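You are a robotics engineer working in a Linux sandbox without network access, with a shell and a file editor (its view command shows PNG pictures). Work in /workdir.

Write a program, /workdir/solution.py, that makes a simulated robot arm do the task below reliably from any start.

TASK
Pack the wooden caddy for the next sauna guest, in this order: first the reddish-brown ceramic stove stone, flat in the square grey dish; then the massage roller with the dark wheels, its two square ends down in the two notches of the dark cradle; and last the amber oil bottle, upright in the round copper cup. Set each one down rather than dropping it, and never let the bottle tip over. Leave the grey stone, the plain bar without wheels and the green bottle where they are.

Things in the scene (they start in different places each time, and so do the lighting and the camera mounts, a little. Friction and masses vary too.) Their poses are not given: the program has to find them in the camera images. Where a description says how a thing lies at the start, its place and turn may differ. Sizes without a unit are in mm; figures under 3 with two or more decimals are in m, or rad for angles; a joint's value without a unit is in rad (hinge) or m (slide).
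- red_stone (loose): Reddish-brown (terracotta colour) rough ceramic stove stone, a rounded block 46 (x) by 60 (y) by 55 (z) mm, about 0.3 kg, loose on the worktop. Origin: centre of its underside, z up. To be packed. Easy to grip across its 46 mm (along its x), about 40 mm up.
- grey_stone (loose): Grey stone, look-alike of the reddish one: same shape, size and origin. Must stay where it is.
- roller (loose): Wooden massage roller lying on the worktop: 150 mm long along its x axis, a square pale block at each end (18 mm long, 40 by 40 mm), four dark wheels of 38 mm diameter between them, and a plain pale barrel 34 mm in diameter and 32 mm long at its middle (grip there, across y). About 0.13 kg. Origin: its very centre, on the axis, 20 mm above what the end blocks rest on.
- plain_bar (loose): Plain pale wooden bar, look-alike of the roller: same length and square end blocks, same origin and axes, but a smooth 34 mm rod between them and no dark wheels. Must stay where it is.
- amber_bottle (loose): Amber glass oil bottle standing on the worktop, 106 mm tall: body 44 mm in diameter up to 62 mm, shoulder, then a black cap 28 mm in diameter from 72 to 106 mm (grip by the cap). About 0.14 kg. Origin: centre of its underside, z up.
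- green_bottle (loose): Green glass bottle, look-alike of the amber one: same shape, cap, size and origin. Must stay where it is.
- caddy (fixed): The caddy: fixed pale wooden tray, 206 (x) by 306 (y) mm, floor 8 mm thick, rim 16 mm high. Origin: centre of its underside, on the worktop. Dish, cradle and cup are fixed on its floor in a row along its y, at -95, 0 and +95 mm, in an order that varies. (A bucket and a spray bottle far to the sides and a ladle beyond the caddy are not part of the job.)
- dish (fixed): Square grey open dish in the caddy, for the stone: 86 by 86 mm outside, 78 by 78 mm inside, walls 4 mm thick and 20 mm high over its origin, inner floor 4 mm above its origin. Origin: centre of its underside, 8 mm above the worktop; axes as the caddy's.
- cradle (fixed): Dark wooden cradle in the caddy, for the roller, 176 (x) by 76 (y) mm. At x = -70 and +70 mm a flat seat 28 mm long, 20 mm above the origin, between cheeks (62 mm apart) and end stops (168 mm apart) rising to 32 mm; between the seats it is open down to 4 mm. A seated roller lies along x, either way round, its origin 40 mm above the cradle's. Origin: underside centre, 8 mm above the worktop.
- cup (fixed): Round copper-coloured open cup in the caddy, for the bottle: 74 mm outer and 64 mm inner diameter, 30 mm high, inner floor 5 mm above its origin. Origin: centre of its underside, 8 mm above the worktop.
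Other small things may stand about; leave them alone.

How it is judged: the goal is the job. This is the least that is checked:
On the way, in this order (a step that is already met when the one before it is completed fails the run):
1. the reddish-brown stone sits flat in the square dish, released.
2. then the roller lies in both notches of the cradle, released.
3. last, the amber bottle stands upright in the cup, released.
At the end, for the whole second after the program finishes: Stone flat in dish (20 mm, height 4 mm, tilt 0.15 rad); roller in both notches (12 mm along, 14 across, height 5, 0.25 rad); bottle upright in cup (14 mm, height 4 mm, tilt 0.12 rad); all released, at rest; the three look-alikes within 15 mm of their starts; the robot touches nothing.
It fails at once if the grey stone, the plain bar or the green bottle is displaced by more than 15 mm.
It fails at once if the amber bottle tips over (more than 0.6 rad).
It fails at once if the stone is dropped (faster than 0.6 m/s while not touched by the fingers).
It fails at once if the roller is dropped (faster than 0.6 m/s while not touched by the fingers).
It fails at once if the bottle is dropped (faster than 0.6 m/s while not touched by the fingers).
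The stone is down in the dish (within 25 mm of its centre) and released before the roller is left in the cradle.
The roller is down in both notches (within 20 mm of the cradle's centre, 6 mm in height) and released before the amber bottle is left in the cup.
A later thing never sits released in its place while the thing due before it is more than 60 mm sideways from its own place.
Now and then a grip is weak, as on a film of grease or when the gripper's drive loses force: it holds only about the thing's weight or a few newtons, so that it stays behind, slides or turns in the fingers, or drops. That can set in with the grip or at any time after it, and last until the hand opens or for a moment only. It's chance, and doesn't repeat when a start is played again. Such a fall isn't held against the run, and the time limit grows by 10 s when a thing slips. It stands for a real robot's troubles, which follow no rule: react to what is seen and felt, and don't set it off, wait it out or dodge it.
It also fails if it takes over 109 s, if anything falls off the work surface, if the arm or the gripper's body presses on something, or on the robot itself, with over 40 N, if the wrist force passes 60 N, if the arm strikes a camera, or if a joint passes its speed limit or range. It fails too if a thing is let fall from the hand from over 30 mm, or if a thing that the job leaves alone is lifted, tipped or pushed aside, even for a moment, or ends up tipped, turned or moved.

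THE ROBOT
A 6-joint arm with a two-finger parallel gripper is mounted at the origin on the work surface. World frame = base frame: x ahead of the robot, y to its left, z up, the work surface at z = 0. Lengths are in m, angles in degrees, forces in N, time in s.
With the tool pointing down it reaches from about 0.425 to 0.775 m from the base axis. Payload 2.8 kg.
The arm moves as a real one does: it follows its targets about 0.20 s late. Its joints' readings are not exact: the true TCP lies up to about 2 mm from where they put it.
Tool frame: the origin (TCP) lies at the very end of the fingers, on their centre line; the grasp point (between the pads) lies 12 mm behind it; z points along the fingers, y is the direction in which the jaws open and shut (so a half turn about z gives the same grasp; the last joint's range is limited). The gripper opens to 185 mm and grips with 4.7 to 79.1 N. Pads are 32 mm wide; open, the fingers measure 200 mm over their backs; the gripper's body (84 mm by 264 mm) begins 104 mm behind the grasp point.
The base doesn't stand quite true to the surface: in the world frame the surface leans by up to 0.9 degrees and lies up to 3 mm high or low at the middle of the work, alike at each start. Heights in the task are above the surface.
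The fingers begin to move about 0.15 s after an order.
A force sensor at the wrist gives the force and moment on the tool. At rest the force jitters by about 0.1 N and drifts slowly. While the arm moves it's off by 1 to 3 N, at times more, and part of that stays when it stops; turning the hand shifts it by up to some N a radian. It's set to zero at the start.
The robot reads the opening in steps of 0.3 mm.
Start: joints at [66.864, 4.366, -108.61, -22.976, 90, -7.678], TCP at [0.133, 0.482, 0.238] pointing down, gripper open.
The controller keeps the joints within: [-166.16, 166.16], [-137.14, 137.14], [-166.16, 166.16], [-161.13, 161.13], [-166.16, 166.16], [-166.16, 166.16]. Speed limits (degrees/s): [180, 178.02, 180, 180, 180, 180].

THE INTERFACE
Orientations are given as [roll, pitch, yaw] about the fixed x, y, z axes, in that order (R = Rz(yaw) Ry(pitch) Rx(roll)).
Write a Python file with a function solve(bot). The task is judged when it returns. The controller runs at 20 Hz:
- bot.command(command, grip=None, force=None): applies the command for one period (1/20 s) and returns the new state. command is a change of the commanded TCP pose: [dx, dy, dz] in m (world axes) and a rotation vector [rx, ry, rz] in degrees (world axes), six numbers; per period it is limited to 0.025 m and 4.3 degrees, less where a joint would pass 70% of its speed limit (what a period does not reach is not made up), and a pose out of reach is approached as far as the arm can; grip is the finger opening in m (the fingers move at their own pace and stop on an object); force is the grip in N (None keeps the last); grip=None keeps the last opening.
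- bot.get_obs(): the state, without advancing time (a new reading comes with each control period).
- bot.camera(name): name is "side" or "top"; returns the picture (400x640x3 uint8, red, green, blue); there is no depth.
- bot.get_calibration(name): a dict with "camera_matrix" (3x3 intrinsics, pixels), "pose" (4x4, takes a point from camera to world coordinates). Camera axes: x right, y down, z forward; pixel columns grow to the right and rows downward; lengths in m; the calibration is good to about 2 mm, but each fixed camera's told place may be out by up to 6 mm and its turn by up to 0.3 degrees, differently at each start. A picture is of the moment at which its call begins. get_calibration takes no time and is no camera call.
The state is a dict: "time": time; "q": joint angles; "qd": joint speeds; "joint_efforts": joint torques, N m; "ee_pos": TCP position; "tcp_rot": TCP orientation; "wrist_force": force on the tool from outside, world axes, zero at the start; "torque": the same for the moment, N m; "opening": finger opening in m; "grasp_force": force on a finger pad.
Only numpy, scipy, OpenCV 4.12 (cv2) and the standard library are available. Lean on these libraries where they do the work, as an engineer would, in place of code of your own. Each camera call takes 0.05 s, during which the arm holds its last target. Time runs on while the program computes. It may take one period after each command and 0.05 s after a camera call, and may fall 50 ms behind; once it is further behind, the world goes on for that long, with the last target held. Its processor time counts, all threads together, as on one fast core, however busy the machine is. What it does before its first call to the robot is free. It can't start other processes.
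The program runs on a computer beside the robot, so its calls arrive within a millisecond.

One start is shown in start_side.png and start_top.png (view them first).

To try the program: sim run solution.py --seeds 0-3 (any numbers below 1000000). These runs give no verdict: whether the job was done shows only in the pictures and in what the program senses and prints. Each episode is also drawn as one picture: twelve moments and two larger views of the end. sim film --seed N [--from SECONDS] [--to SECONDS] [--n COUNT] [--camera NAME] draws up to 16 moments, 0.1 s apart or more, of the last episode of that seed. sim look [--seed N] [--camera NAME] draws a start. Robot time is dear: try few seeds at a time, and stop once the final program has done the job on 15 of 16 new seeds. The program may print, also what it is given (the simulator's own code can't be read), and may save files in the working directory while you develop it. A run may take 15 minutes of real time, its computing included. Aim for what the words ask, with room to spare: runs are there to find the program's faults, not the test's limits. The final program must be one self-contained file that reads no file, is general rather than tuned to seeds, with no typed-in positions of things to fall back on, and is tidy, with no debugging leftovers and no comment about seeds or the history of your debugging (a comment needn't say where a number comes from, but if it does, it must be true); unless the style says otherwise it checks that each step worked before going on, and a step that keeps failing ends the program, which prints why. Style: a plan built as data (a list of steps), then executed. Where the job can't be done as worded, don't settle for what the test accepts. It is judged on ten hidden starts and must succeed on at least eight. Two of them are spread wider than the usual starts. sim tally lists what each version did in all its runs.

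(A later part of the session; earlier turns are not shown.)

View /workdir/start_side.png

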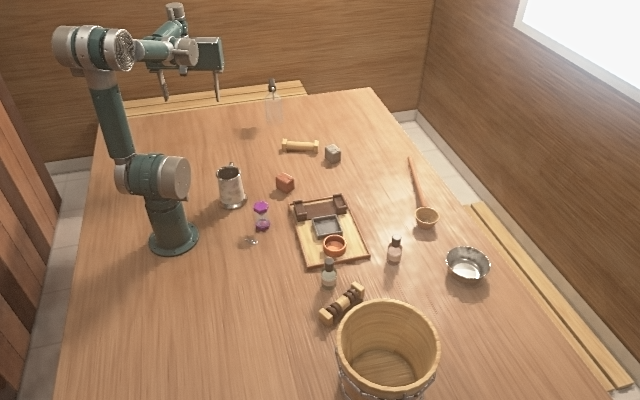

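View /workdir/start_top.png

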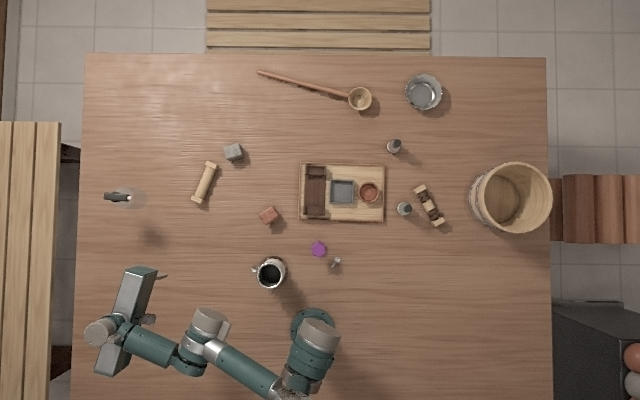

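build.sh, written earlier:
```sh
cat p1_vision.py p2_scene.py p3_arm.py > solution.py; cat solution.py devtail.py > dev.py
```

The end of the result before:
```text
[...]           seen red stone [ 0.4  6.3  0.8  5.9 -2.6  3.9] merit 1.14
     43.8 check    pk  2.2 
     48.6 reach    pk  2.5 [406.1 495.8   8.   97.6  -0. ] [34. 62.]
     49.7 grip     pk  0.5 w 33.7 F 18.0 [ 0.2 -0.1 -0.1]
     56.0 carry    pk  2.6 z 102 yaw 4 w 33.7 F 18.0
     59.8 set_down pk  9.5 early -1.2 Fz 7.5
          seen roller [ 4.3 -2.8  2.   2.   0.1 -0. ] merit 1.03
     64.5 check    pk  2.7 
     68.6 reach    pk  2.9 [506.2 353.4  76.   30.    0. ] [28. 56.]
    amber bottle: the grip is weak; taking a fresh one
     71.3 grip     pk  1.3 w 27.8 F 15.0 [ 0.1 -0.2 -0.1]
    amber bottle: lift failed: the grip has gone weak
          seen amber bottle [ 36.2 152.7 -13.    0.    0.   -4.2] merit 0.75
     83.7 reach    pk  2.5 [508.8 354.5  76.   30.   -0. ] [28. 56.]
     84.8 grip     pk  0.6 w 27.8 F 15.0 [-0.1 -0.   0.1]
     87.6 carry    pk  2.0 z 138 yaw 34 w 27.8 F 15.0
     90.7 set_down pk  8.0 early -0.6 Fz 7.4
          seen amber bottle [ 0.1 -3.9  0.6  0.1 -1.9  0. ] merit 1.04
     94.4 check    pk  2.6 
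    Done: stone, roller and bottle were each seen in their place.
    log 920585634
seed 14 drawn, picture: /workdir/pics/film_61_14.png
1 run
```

```bash
cd /workdir && cat build.sh && wc -l p*.py && cat p3_arm.py && grep -n "0\.68" p*.py
```

```bash
cd /workdir && cat devtail.py; sim tally | tail -40
```

```text
cat p1_vision.py p2_scene.py p3_arm.py > solution.py; cat solution.py devtail.py > dev.py
  402 p1_vision.py
  223 p2_scene.py
  480 p3_arm.py
 1105 total


# ---------------------------------------------------------------- the arm

# A "stance" of the hand is the array [x, y, z, yaw, lean]: the TCP's place, the hand's turn about
# the vertical, and how far it leans about the axis of its jaws.
PERIOD = 0.05
FINGERTIPS = frame(z=12 * MM)  # the TCP, seen from the grasp point
TURN_RATE = 70  # degrees/s
BUMP_FORCE = 25
EARLY = 3 * MM  # a thing that lands more than this too soon is not held as it was taken


def tool_frame(stance):
    x, y, z, yaw, lean = stance
    return frame(x, y, z, 180, lean, yaw)


def azimuth(place):
    return np.degrees(np.arctan2(place[1], place[0]))


def stance_of(tool):
    """The stance nearest to a tool pose, with its yaw within half a turn of the arm's own."""
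    heading = azimuth(tool[:3, 3])
    return np.r_[tool[:3, 3], heading + wrap(yaw_of(tool) - heading), -np.degrees(np.arcsin(tool[2, 0]))]


def polar_stance(radius, heading, z):
    """A stance with the hand's housing square to the forearm."""
    return np.array([radius * np.cos(np.radians(heading)), radius * np.sin(np.radians(heading)), z, heading - 7, 0])


def at_height(stance, z):
    return np.r_[stance[:2], z, stance[3:]]


def arc(start, goal, bulge=0.0, turn_after=0.0, count=41):
    """Stances from start to goal, swinging about the base and bowed outward by `bulge`.

    The hand begins to turn after the share `turn_after` of the way."""
    u = np.linspace(0, 1, count)
    path = start + u[:, None] * (goal - start)
    path[:, 3] = np.interp(u, (turn_after, 1), (start[3], goal[3]))
    radius = np.interp(u, (0, 1), (np.hypot(*start[:2]), np.hypot(*goal[:2]))) + bulge * np.sin(np.pi * u)
    heading = np.radians(np.interp(u, (0, 1), (azimuth(start), azimuth(goal))))
    path[:, 0], path[:, 1] = radius * np.cos(heading), radius * np.sin(heading)
    return path


class Arm:
    """Smooth, force-guarded motion, with a watch on whatever is in the hand."""

    def __init__(self, bot):
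        self.bot = bot
        self.state = bot.get_obs()
        self.commanded = self.measured()
        self.stance = stance_of(self.commanded)
        self.held_width = None  # the opening at which a thing is held, while one is

    def measured(self):
        return np.linalg.inv(WORKTOP) @ frame(*self.state["ee_pos"], *self.state["tcp_rot"])

    def command(self, stance, **fingers):
        old, new = WORKTOP @ self.commanded, WORKTOP @ tool_frame(stance)
        turn = Rotation.from_matrix(new[:3, :3] @ old[:3, :3].T).as_rotvec(degrees=True)
        self.state = self.bot.command(np.r_[new[:3, 3] - old[:3, 3], turn], **fingers)
        self.stance, self.commanded = stance, tool_frame(stance)

    def pause(self, seconds, **fingers):
        for _ in range(round(seconds / PERIOD)):
            self.command(self.stance, **fingers)

    def halt(self, recoil=0.0):
        """Stop where the hand is, or `recoil` short of it, taking back the motion yet to be made."""
        lag = self.stance[:3] - self.measured()[:3, 3]
        length = max(np.linalg.norm(lag), 1e-9)
        self.command(self.stance - np.r_[lag / length * min(length + recoil, 22 * MM), 0, 0])
        self.pause(0.25)

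    def step(self, stance):
        self.command(stance)
        if self.held_width is not None and self.state["opening"] < self.held_width - 12 * MM:
            self.held_width = None
            self.halt()
            raise StepFailed("it slipped out of the fingers")

    def follow(self, path, speed, force_limit=BUMP_FORCE, ramp=0.35):
        """Run through a path of stances, easing in and out; stop if the hand meets something."""
        strides = abs(np.diff(path, axis=0))
        cruise = len(strides) * max(np.linalg.norm(strides[:, :3], axis=1).max() / speed,
                                    strides[:, 3:].sum(1).max() / TURN_RATE)
        easing = np.hanning(round(ramp / PERIOD) + 2)[1:-1]
        pace = np.convolve(np.ones(int(cruise / PERIOD) + 1), easing)
        resting = self.state["wrist_force"]
        for u in np.cumsum(pace) / pace.sum() * len(strides):
            self.step(np.array([np.interp(u, range(len(path)), column) for column in path.T]))
            if np.linalg.norm(self.state["wrist_force"] - resting) > force_limit:
                self.halt(recoil=3 * MM)
                raise StepFailed("the hand ran into something")

    def move_to_height(self, z, speed, **guard):
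        self.follow(np.array([self.stance, at_height(self.stance, z)]), speed, **guard)

    def settle(self):
        """In free space: let the arm come to rest, then make up what it fell short by."""
        for _ in range(20):
            self.step(self.stance)
            if abs(self.state["qd"]).max() < 1.0:
                break
        self.commanded = self.measured()
        shortfall = np.linalg.norm(self.commanded[:3, 3] - self.stance[:3])
        if shortfall > 15 * MM:
            self.stance = stance_of(self.commanded)
            raise StepFailed("the arm cannot reach there")
        self.step(self.stance)

    def feel_down(self, z, resting):
        """Lower the hand until it is stopped, expecting that at z. Returns how much higher it is.

        `resting` is the vertical force with the hand free. Above z, only a firm push counts."""
        while self.stance[2] > z - 4 * MM:
            speed = np.clip(2.5 * (self.stance[2] - z), 7 * MM, 25 * MM)
            self.step(at_height(self.stance, self.stance[2] - speed * PERIOD))
            early = self.measured()[2, 3] > z + EARLY
            if self.state["wrist_force"][2] - resting > (9 if early else 3.5):
                break
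        self.halt()
        return self.measured()[2, 3] - z

    def move_fingers(self, opening, force=None, speed=0.06):
        """Move the fingers gently toward an opening, until they get there or are stopped."""
        start = self.state["opening"]
        for width in np.linspace(start, opening, int(abs(opening - start) / speed / PERIOD) + 2)[1:]:
            self.command(self.stance, grip=width, force=force)
        self.await_fingers()

    def await_fingers(self):
        for _ in range(12):
            before = self.state["opening"]
            self.pause(0.15)
            if abs(self.state["opening"] - before) < 0.5 * MM:
                return


# ---------------------------------------------------------------- keeping clear of things

def lattice(parts, spacing=8 * MM):
    """Points filling the boxes that bound the parts."""
    grids = []
    for part in parts:
        low, high = part.vertices.min(0), part.vertices.max(0)
        counts = np.ceil((high - low) / (spacing * np.array([1, 1, 3]))).astype(int) + 1
        grids.append(np.stack(np.meshgrid(*map(np.linspace, low, high, counts)), -1).reshape(-1, 3))
    return np.vstack(grids)


def hand_points(opening):
    """The room taken by housing, camera bracket, wrist and fingers, in the tool frame."""
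    half = opening / MM / 2
    return lattice([box("hand", span(30), span(138), (-232, -116)), box("hand", (-66, 0), span(24), (-160, -116)),
                    box("hand", span(42), span(42), (-280, -232)),
                    box("hand", span(16), (half, half + 9), (-116, 0)),
                    box("hand", span(16), (-half - 9, -half), (-116, 0))])


class Obstacles:
    """A height map, and the same with everything made wider by each of several margins."""
    MARGINS = (0, 4, 8, 12, 16)  # mm

    def __init__(self, heights):
        heights = np.float32(np.where(heights > 0, heights + 4 * MM, 0))
        self.widened = {}
        for margin in self.MARGINS:
            size = 2 * round(margin * MM / Grid.STEP) + 1
            self.widened[margin] = cv2.dilate(heights, cv2.getStructuringElement(cv2.MORPH_ELLIPSE, (size, size)))

    def overlap(self, points, margin):
        """How far the points would have to be raised to be clear."""
        cells = np.clip(np.round(Grid.pixels(points)).astype(int)[:, ::-1], 0, np.subtract(Grid.SHAPE, 1))
        return np.max(self.widened[margin][cells[:, 0], cells[:, 1]] - points[:, 2])

    def risk(self, stance, points):
        """0 for a stance with room to spare, rising steeply as the room runs out."""
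        points = apply(tool_frame(stance), points)
        return sum(cost for margin, cost in zip(self.MARGINS, (40, 20, 8, 2, 1)) if self.overlap(points, margin) > 0)

    def route(self, start, goal, points, headroom=20 * MM):
        """The shape and the height of the lowest arc on which the points pass over everything.

        The margin is smaller at first, or a near neighbour would force the whole arc up."""
        margins = [4, 8, 8, 12, 12] + [16] * 20
        options = []
        for shape in product((0, 0.04, -0.04, 0.08, -0.08, 0.13, -0.13), (0, 0.3)):
            path = arc(at_height(start, 0), at_height(goal, 0), *shape, count=len(margins))
            radius = np.hypot(path[:, 0], path[:, 1])
            if shape[0] == 0 or (radius.min() > 0.43 and radius.max() < 0.75):
                height = max(self.overlap(apply(tool_frame(s), points), m) for s, m in zip(path, margins)) + headroom
                options.append((height + 0.15 * abs(shape[0]) + 0.03 * shape[1], shape, height))
        return min(options)[1:]


# ---------------------------------------------------------------- the job

# One way to hold a thing: the hand's yaws against it, the grasp point's height over its origin,
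# and its width between the pads.
Grip = namedtuple("Grip", "turns height width")
# One thing to pack: its grips, best first; the turns at which it fits its holder; its origin's
# height there and the holder's depth; how far off centre (x, y) it may be seen; the grip force.
Job = namedtuple("Job", "thing holder grips turns seat_height depth play force")
# A chosen grasp: the hand's stance, the thing's width, the opening to come with, and the thing's
# pose in the tool frame once the pads have squared it.
Grasp = namedtuple("Grasp", "stance width opening in_hand")

ALL_ROUND = range(0, 360, 30)
JOBS = [
    Job("red stone", "dish", [Grip((90, 270), 36 * MM, 46 * MM), Grip((0, 180), 36 * MM, 60 * MM)],
        (0, 90, 180, 270), 4 * MM, 16 * MM, (15 * MM, 15 * MM), 20),
    Job("roller", "cradle", [Grip((0, 180), 0.0, 34 * MM), Grip((90, 270), 11 * MM, 150 * MM)],
        (0, 180), 40 * MM, 12 * MM, (11 * MM, 13 * MM), 18),
    Job("amber bottle", "cup", [Grip(ALL_ROUND, 88 * MM, 28 * MM)],
        ALL_ROUND, 5 * MM, 25 * MM, (13 * MM, 13 * MM), 15),
]

PARK = polar_stance(0.48, 72, 0.22)  # hides nothing from either camera
CALIBRATION_STANCES = [polar_stance(0.54, 28, 0.16), polar_stance(0.54, -20, 0.16)]
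TRAVEL_HEIGHT = 0.13
TRAVEL_SPEED, CARRY_SPEED = 0.4, 0.2
RELEASE_GAP = 14 * MM
LIGHT_GRIP = 5
MAX_WRIST_TURN = 135


def wrist_turn(stance):
    return abs(stance[3] - azimuth(stance))


def strain(stance):
    """The cost of a stance that takes the wrist to the inner or outer end of its reach."""
    radius = np.hypot(*apply(tool_frame(stance), [0, 0, -0.28])[:2])
    return max(0, 0.42 - radius, radius - 0.77) / MM


class Packer:
    """The steps that plans are made of. Each one raises StepFailed if it did not work."""

    def __init__(self, bot):
        self.bot, self.arm = bot, Arm(bot)
        self.cameras = {}    # name: (intrinsics, pose)
        self.backdrops = {}  # name: the worktop as it looks without the things yet to be packed
        self.scene = self.grasp = self.drop_off = self.way = None
        self.jaws_shut = self.felt_seat = False

    # ---- looking

    def view(self, name):
        rgb = np.mean([self.bot.camera(name) for _ in range(2)], axis=0, dtype=np.float32)
        view = View(rgb, *self.cameras[name])
        view.backdrop = self.backdrops.get(name, view.backdrop)
        return view

    def survey(self, _):
        """Picture the worktop, correct the top camera against the hand, and find everything."""
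        for name in ("top", "side"):
            told = self.bot.get_calibration(name)
            self.cameras[name] = told["camera_matrix"], np.linalg.inv(WORKTOP) @ told["pose"]
        top, side = self.view("top"), self.view("side")
        sightings = []
        for stance in CALIBRATION_STANCES:
            self.arm.follow(arc(self.arm.stance, stance), TRAVEL_SPEED)
            self.arm.settle()
            self.arm.pause(0.15)
            with_hand = self.view("top")
            with_hand.backdrop = top.as_backdrop()
            sightings.append(sight_hand(with_hand, self.arm.measured()))
        top.pose = correct_camera(top, sightings)
        self.scene = Scene(top, side)
        self.cameras = {"top": (top.intrinsics, top.pose), "side": (side.intrinsics, side.pose)}
        self.keep_backdrops(top, side, JOBS)

    def keep_backdrops(self, top, side, jobs_left):
        unpacked = [self.scene.placed(job.thing) for job in jobs_left]
        self.backdrops = {"top": top.as_backdrop(unpacked), "side": side.as_backdrop(unpacked)}

    def seat(self, job):
        return self.scene.poses[job.holder] @ frame(z=job.seat_height)

    def look_for(self, job):
        """From the parked stance, find the thing again. Returns what is wrong with its seating."""
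        self.travel(PARK)
        top, side, seat = self.view("top"), self.view("side"), self.seat(job)
        pose = self.scene.relocate(job.thing, top, side, self.arm.measured(), seat)
        offset = np.linalg.inv(seat) @ pose
        if np.any(abs(offset[:2, 3]) > job.play):
            return f"it is {gap_between(offset, np.eye(4)) / MM:.0f} mm from the middle of the {job.holder}"
        # Touch judges height better than sight does, so after a good landing sight is given more play.
        vertices = corners(MODELS[job.thing])
        underside = vertices[vertices[:, 2] < vertices[:, 2].min() + 0.5 * MM]
        if np.max(apply(offset, underside)[:, 2] - underside[:, 2]) > job.depth * (1.0 if self.felt_seat else 0.6):
            return f"it does not lie flat in the {job.holder}"
        self.keep_backdrops(top, side, JOBS[JOBS.index(job) + 1:])
        return None

    # ---- moving

    def travel(self, goal):
        """Take the empty hand up, across and to the goal, or to a safe height above it."""
        arm = self.arm
        obstacles = Obstacles(self.scene.height_map())
        opening = max(arm.state["opening"], self.grasp.opening)
        shape, height = obstacles.route(arm.stance, goal, hand_points(opening))
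        height = max(height, TRAVEL_HEIGHT)
        if arm.stance[2] < height:
            arm.move_to_height(height, 0.2)
        arm.follow(arc(arm.stance, at_height(goal, max(goal[2], height)), *shape), TRAVEL_SPEED)
        arm.settle()

    def lift_for(self, job, goal):
        """Lift the thing no higher than the way to the goal needs, and return that way.

        The headroom lets it pass even if it slides down in the fingers."""
        obstacles = Obstacles(self.scene.height_map(without=job.thing))
        cargo = apply(self.grasp.in_hand, lattice(MODELS[job.thing]))
        shape, height = obstacles.route(self.arm.stance, goal, np.vstack([hand_points(self.grasp.width), cargo]))
        self.arm.move_to_height(max(height, self.arm.stance[2] + 25 * MM), 0.08)
        return arc(self.arm.stance, at_height(goal, self.arm.stance[2]), *shape)

    def choose_grasp(self, job):
        """The grasp with the most room around the hand; plain, upright ones are preferred."""
        obstacles = Obstacles(self.scene.height_map(without=job.thing))
        options = []
        for (rank, grip), (spare, cramped) in product(enumerate(job.grips), ((28 * MM, 0), (18 * MM, 4))):
            points = hand_points(grip.width + spare)
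            for turn, lean in product(grip.turns, (0, -10, 10, -20, 20)):
                pads = frame(z=grip.height, roll=180, pitch=lean, yaw=turn)
                stance = stance_of(tool_frame(stance_of(self.scene.poses[job.thing] @ pads)) @ FINGERTIPS)
                if wrist_turn(stance) < MAX_WRIST_TURN:
                    cost = obstacles.risk(stance, points) + strain(stance)
                    cost += 6 * rank + cramped + 0.4 * abs(lean) + 0.01 * wrist_turn(stance)
                    in_hand = np.linalg.inv(pads @ FINGERTIPS)
                    options.append((cost, Grasp(stance, grip.width, grip.width + spare, in_hand)))
        return min(options, key=lambda option: option[0])[1]

    def choose_drop_off(self, job):
        """The stance that seats the held thing with the most room and the least turning."""
        obstacles = Obstacles(self.scene.height_map(without=job.thing))
        points, tool = hand_points(self.grasp.width + RELEASE_GAP), np.linalg.inv(self.grasp.in_hand)
        stances = [stance_of(self.seat(job) @ frame(yaw=turn) @ tool) for turn in job.turns]
        return min((s for s in stances if wrist_turn(s) < MAX_WRIST_TURN),
                   key=lambda s: obstacles.risk(s, points) + strain(s) + 0.02 * abs(s[3] - self.arm.stance[3]))

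    def grip_is_firm(self, job):
        return self.arm.state["grasp_force"] > 0.7 * job.force

    # ---- the steps of a job

    def reach(self, job):
        self.grasp = self.choose_grasp(job)
        self.jaws_shut = self.felt_seat = False
        self.arm.pause(PERIOD, grip=self.grasp.opening)
        self.travel(self.grasp.stance)
        self.arm.await_fingers()
        thing_top = corners(self.scene.placed(job.thing))[:, 2].max()
        hemmed_in = self.scene.in_caddy(self.scene.poses[job.thing], margin=20 * MM)
        self.arm.move_to_height(thing_top + 10 * MM, 0.15, force_limit=15)
        self.arm.move_to_height(self.grasp.stance[2], 0.015 if hemmed_in else 0.035, force_limit=8)
        self.arm.pause(0.2)

    def grip(self, job):
        """Close on the thing; take a fresh grip if the pads report too little force."""
        arm, width = self.arm, self.grasp.width
        for _ in range(3):
            self.jaws_shut = True
            arm.move_fingers(width - 8 * MM, job.force)
            arm.pause(0.2, grip=0.0)
            if abs(arm.state["opening"] - width) > 6 * MM:
                raise StepFailed(f"the fingers closed to {arm.state['opening'] / MM:.0f} mm, not {width / MM:.0f} mm")
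            if self.grip_is_firm(job):
                arm.held_width = arm.state["opening"]
                return
            print(f"{job.thing}: the grip is weak; taking a fresh one")
            self.release(job)
        raise StepFailed("the grip stays weak")

    def lift(self, job):
        self.drop_off = self.choose_drop_off(job)
        self.way = self.lift_for(job, self.drop_off)
        if not self.grip_is_firm(job):
            raise StepFailed("the grip has gone weak")

    def carry(self, _):
        self.arm.follow(self.way, CARRY_SPEED, ramp=0.6)
        self.arm.settle()

    def set_down(self, job):
        """A thing met early has slid or turned in the fingers, or else stands on the holder's rim."""
        resting = self.arm.state["wrist_force"][2]
        early = self.arm.feel_down(self.drop_off[2], resting)
        if "bottle" in job.thing and early > job.depth - 4 * MM:
            raise StepFailed(f"it stopped at the height of the {job.holder}'s rim")
        if early > EARLY:  # in a light grip it can swivel until it lies flat
            self.arm.pause(0.4, force=LIGHT_GRIP)
            early = self.arm.feel_down(self.drop_off[2], resting)
        self.felt_seat = early <= EARLY
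        self.scene.poses[job.thing] = tool_frame(self.drop_off) @ self.grasp.in_hand

    def release(self, _):
        self.arm.held_width, self.jaws_shut = None, False
        opening = min(self.arm.state["opening"] + RELEASE_GAP, 0.184)
        self.arm.move_fingers(opening)
        if self.arm.state["opening"] < opening - 3 * MM:
            raise StepFailed("the fingers did not open")

    def check(self, job):
        fault = self.look_for(job)
        if fault:
            raise StepFailed(fault)

    # ---- after a failed step

    def put_back(self, job):
        """Set whatever is in the hand down where it was taken from."""
        self.arm.held_width = self.arm.state["opening"]
        if np.linalg.norm(self.arm.stance[:2] - self.grasp.stance[:2]) > 6 * MM:
            self.way = self.lift_for(job, self.grasp.stance)
            self.carry(job)
        self.arm.feel_down(self.grasp.stance[2], self.arm.state["wrist_force"][2])
        self.release(job)

    def recover(self, job):
        """Empty the hand safely and look again. Returns whether the thing is packed after all."""
        if np.allclose(self.arm.stance[:2], PARK[:2]):  # nothing has been touched since the last look
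            return False
        self.arm.await_fingers()
        if self.jaws_shut and self.arm.state["opening"] > 10 * MM:
            try:
                self.put_back(job)
            except StepFailed as failure:
                if self.arm.held_width is not None:
                    raise GiveUp(f"the {job.thing} could not be put back: {failure}") from failure
        return self.look_for(job) is None


# ---------------------------------------------------------------- the plan

Step = namedtuple("Step", "action job")

PACKING = (Packer.reach, Packer.grip, Packer.lift, Packer.carry, Packer.set_down, Packer.release, Packer.check)
PLAN = [Step(Packer.survey, None)] + [Step(action, job) for job in JOBS for action in PACKING]
MAX_TRIES = 4


def execute(plan, packer):
    """Run the steps in order. After a failed step, recover and take its job from the start."""
    index, failures = 0, {}
    while index < len(plan):
        action, job = plan[index]
        try:
            action(packer, job)
            index += 1
        except StepFailed as failure:
            if job is None:
                raise GiveUp(f"{action.__name__} failed: {failure}") from failure
            print(f"{job.thing}: {action.__name__} failed: {failure}")
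            failures[job.thing] = failures.get(job.thing, 0) + 1
            own_steps = [i for i, step in enumerate(plan) if step.job is job]
            if packer.recover(job):
                index = own_steps[-1] + 1
            elif failures[job.thing] < MAX_TRIES:
                index = own_steps[0]
            else:
                raise GiveUp(f"the {job.thing} is not packed after {MAX_TRIES} tries") from failure


def solve(bot):
    try:
        execute(PLAN, Packer(bot))
        print("Done: stone, roller and bottle were each seen in their place.")
    except (GiveUp, StepFailed) as reason:
        print(f"Stopped: {reason}")
p2_scene.py:192:        if evidence(pose) < 0.68:
```

```text

import pickle,time as _t
np.set_printoptions(precision=1,suppress=True,linewidth=200)
_solve=solve
class Rec:
    def __init__(s,b): s.b=b;s.log=[];s.pics=[]
    def __getattr__(s,k): return getattr(s.b,k)
    def command(s,c,grip=None,force=None):
        grip,force=FAULT(s,grip,force)
        o=s.b.command(c,grip=grip,force=force);s.log.append((STEP[0],o));return o
    def camera(s,n):
        im=s.b.camera(n);s.pics.append((n,STEP[0],im));return im
STEP=[''];FITS=[]
def FAULT(s,g,f): return g,f
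def _pp(p): return np.r_[p[:3,3]*1e3,Rotation.from_matrix(p[:3,:3]).as_euler('xyz',degrees=True)]
def wrapstep(a):
    def f(p,job):
        STEP[0]=(a.__name__,job and job.thing);PK[:]=[p];n0=len(p.bot.log)
        try: a(p,job)
        finally:
            o=p.bot.get_obs();x='';n=a.__name__
            pk=max([np.linalg.norm(q['wrist_force']) for _,q in p.bot.log[n0:]] or [0])
            if n=='reach': x='%s %s'%(p.grasp.stance*[1e3,1e3,1e3,1,1],np.array(p.grasp[1:3])*1e3)
            if n=='grip': x='w %.1f F %.1f %s'%(o['opening']*1e3,o['grasp_force'],o['wrist_force'])
            if n=='carry': x='z %.0f yaw %.0f w %.1f F %.1f'%(p.arm.stance[2]*1e3,p.drop_off[3],o['opening']*1e3,o['grasp_force'])
            if n=='set_down': x='early %.1f Fz %.1f'%((p.arm.measured()[2,3]-p.drop_off[2])*1e3,o['wrist_force'][2])
            if n not in('release','lift'): print('%5.1f %-8s pk %4.1f %s'%(o['time'],n,pk,x))
    f.__name__=a.__name__;return f
PK=[];RELS=[]
PLAN=[Step(wrapstep(a),j) for a,j in PLAN]
_rel=Scene.relocate
def rel(s,name,top,side,*e):
    RELS.append((name,len(PK[0].bot.pics),dict(s.poses),e))
    p=_rel(s,name,top,side,*e);j=[j for j in JOBS if j.thing==name][0]
    print('      seen',name,_pp(np.linalg.inv(PK[0].seat(j))@p),'merit %.2f'%(likeness(MODELS[name],LOOKS[name],p,top)+.5*likeness(MODELS[name],LOOKS[name],p,side)));return p
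Scene.relocate=rel
_sh=sight_hand
def sight_hand(v,h):
    r=_sh(v,h);return r
def solve(bot):
    r=Rec(bot);told={n:bot.get_calibration(n) for n in('top','side')}
    try: _solve(r)
    finally:
        p=PK[0];tag=_t.time_ns()%10**9;print('log',tag)
        pickle.dump(dict(rels=RELS,log=r.log,pics=r.pics,cams=p.cameras,told=told,poses=p.scene and p.scene.poses),open('data/r_%d.pkl'%tag,'wb'))
version 1, grab.py: 2 runs, on seeds 0-1; peak wrist force 0 N, highest fall 0 mm, largest shift of a thing to be left alone 0 mm
version 2, grab.py: 38 runs, on seeds 2-15,100-123; peak wrist force 0 N, highest fall 0 mm, largest shift of a thing to be left alone 0 mm
version 3, ex1.py: 1 runs, on seeds 2; peak wrist force 104 N, highest fall 0 mm, largest shift of a thing to be left alone 0 mm
version 4, ex1.py: 1 runs, on seeds 2; peak wrist force 30 N, highest fall 0 mm, largest shift of a thing to be left alone 0 mm
version 5, ex1.py: 1 runs, on seeds 2; peak wrist force 14 N, highest fall 0 mm, largest shift of a thing to be left alone 0 mm
version 6, dev.py: 2 runs, on seeds 0-1; peak wrist force 14 N, highest fall 0 mm, largest shift of a thing to be left alone 0 mm
version 7, dev.py: 4 runs, on seeds 2-5; peak wrist force 38 N, highest fall 0 mm, largest shift of a thing to be left alone 0 mm
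version 8, fault.py: 4 runs, on seeds 6-9; peak wrist force 55 N, highest fall 165 mm, largest shift of a thing to be left alone 0 mm
version 9, fault.py: 4 runs, on seeds 0,6,9-10; peak wrist force 18 N, highest fall 45 mm, largest shift of a thing to be left alone 0 mm
version 10, fault.py: 2 runs, on seeds 11-12; peak wrist force 10 N, highest fall 32 mm, largest shift of a thing to be left alone 0 mm
version 11, fault2.py: 1 runs, on seeds 13; peak wrist force 19 N, highest fall 2 mm, largest shift of a thing to be left alone 0 mm
version 12, fault2.py: 1 runs, on seeds 14; peak wrist force 12 N, highest fall 0 mm, largest shift of a thing to be left alone 0 mm
The program as it stands hasn't run.
```

```bash
cd /workdir && sed -i 's/evidence(pose) < 0.68/evidence(pose) < 0.65/' p2_scene.py && sh build.sh && sim run solution.py --seeds 200-203
```

```text
seed 200: ran (64.76 s, 5.81 s of it while the program computed)
  peaks (forces smoothed over 0.04 s; joint_speed as a share of its limit): {'wrist_N': 9.29, 'joint_speed': 0.3}
  printed:
    Done: stone, roller and bottle were each seen in their place.
seed 201: ran (64.62 s, 5.97 s of it while the program computed)
  peaks (forces smoothed over 0.04 s; joint_speed as a share of its limit): {'wrist_N': 9.33, 'joint_speed': 0.34}
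  printed:
    Done: stone, roller and bottle were each seen in their place.
seed 202: ran (66.82 s, 5.87 s of it while the program computed)
  peaks (forces smoothed over 0.04 s; joint_speed as a share of its limit): {'wrist_N': 14.73, 'joint_speed': 0.36}
  printed:
    Done: stone, roller and bottle were each seen in their place.
seed 203: ran (64.86 s, 5.81 s of it while the program computed)
  peaks (forces smoothed over 0.04 s; joint_speed as a share of its limit): {'wrist_N': 8.45, 'joint_speed': 0.35}
  printed:
    Done: stone, roller and bottle were each seen in their place.
seed 200 drawn, picture: /workdir/pics/film_65_200.png
seed 201 drawn, picture: /workdir/pics/film_65_201.png
seed 202 drawn, picture: /workdir/pics/film_65_202.png
seed 203 drawn, picture: /workdir/pics/film_65_203.png
4 run
```

View /workdir/pics/film_65_200.png

View /workdir/pics/film_65_202.png

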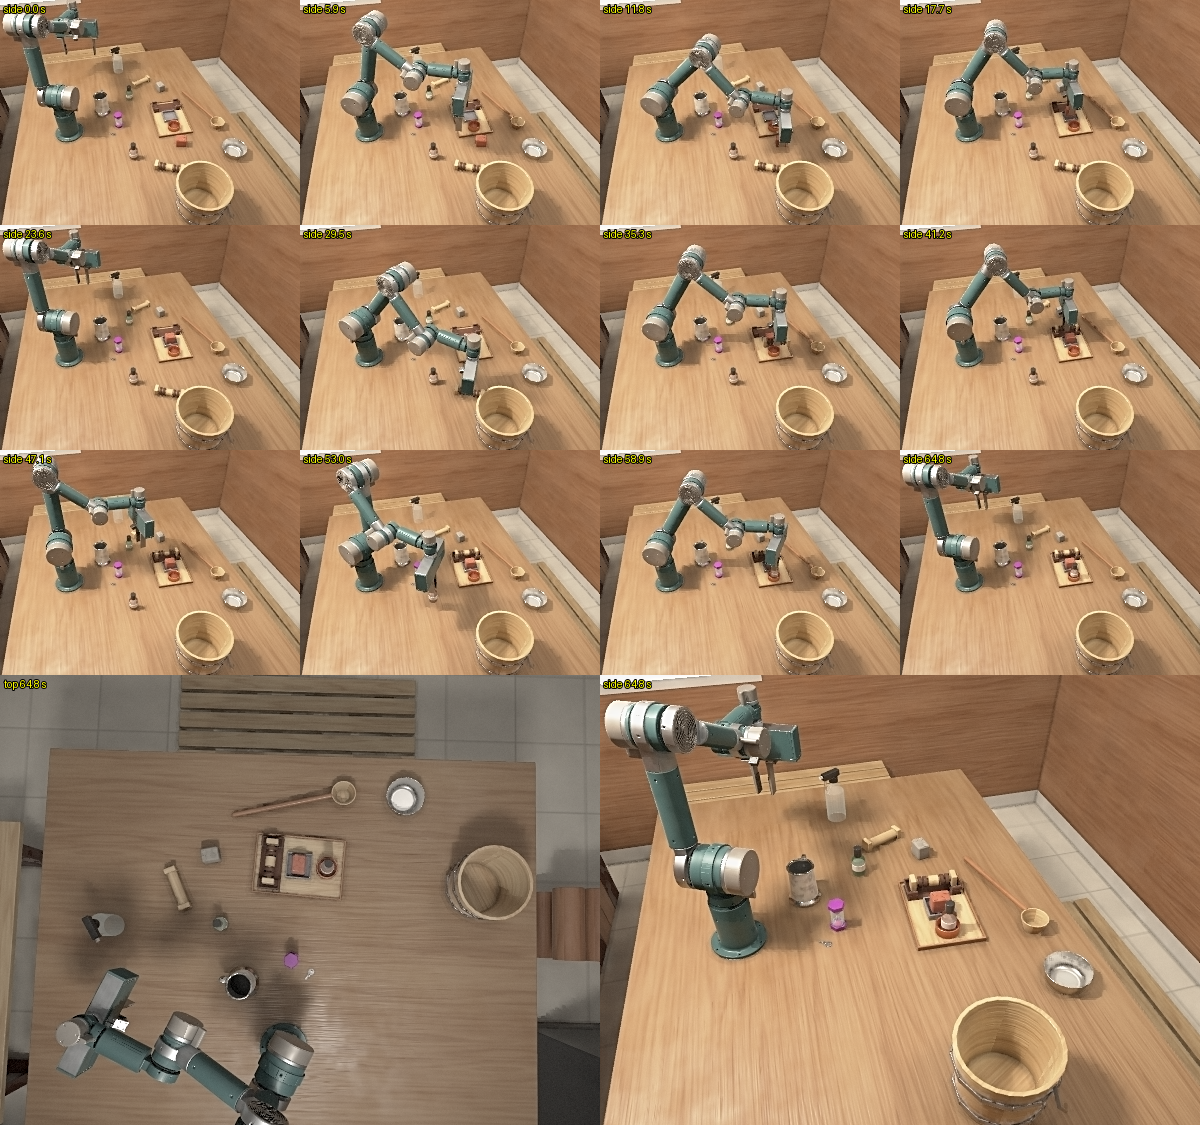

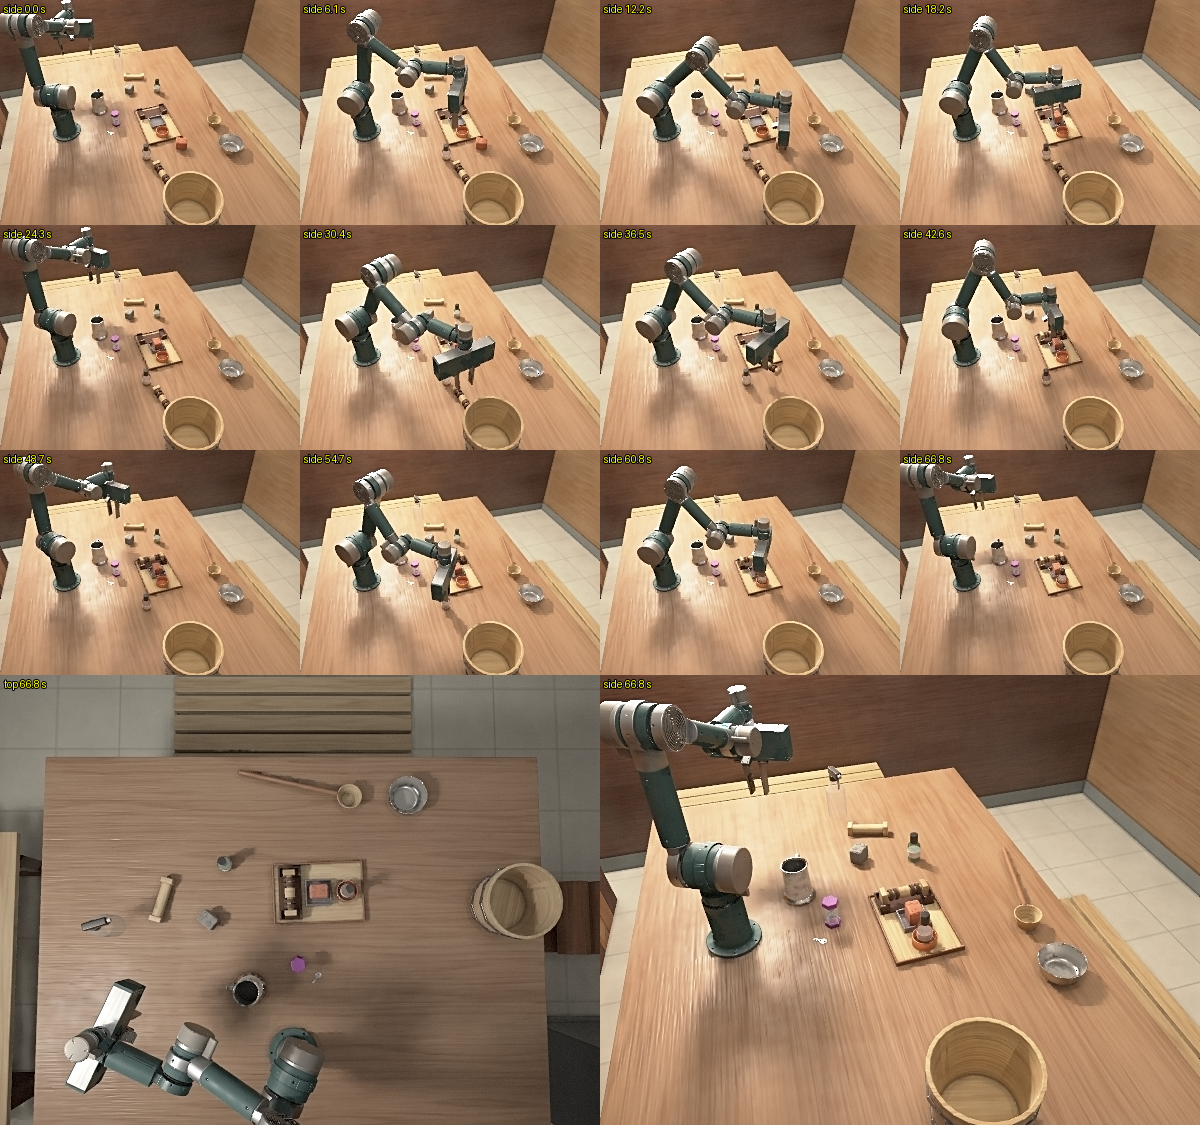

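```bash
cd /workdir && sim run solution.py --seeds 204-207; sim tally | tail -2
```

```text
seed 204: ran (65.44 s, 6.14 s of it while the program computed)
  peaks (forces smoothed over 0.04 s; joint_speed as a share of its limit): {'wrist_N': 8.87, 'joint_speed': 0.27}
  printed:
    Done: stone, roller and bottle were each seen in their place.
seed 205: ran (63.57 s, 6.32 s of it while the program computed)
  peaks (forces smoothed over 0.04 s; joint_speed as a share of its limit): {'wrist_N': 7.14, 'joint_speed': 0.38}
  printed:
    Done: stone, roller and bottle were each seen in their place.
seed 206: ran (67.62 s, 6.12 s of it while the program computed)
  peaks (forces smoothed over 0.04 s; joint_speed as a share of its limit): {'wrist_N': 7.06, 'joint_speed': 0.34}
  printed:
    Done: stone, roller and bottle were each seen in their place.
seed 207: ran (62.94 s, 5.84 s of it while the program computed)
  peaks (forces smoothed over 0.04 s; joint_speed as a share of its limit): {'wrist_N': 8.23, 'joint_speed': 0.37}
  printed:
    Done: stone, roller and bottle were each seen in their place.
seed 204 drawn, picture: /workdir/pics/film_69_204.png
seed 205 drawn, picture: /workdir/pics/film_69_205.png
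seed 206 drawn, picture: /workdir/pics/film_69_206.png
seed 207 drawn, picture: /workdir/pics/film_69_207.png
4 run
version 12, fault2.py: 1 runs, on seeds 14; peak wrist force 12 N, highest fall 0 mm, largest shift of a thing to be left alone 0 mm
version 13, solution.py as it stands: 8 runs, on seeds 200-207; peak wrist force 15 N, highest fall 0 mm, largest shift of a thing to be left alone 0 mm
```

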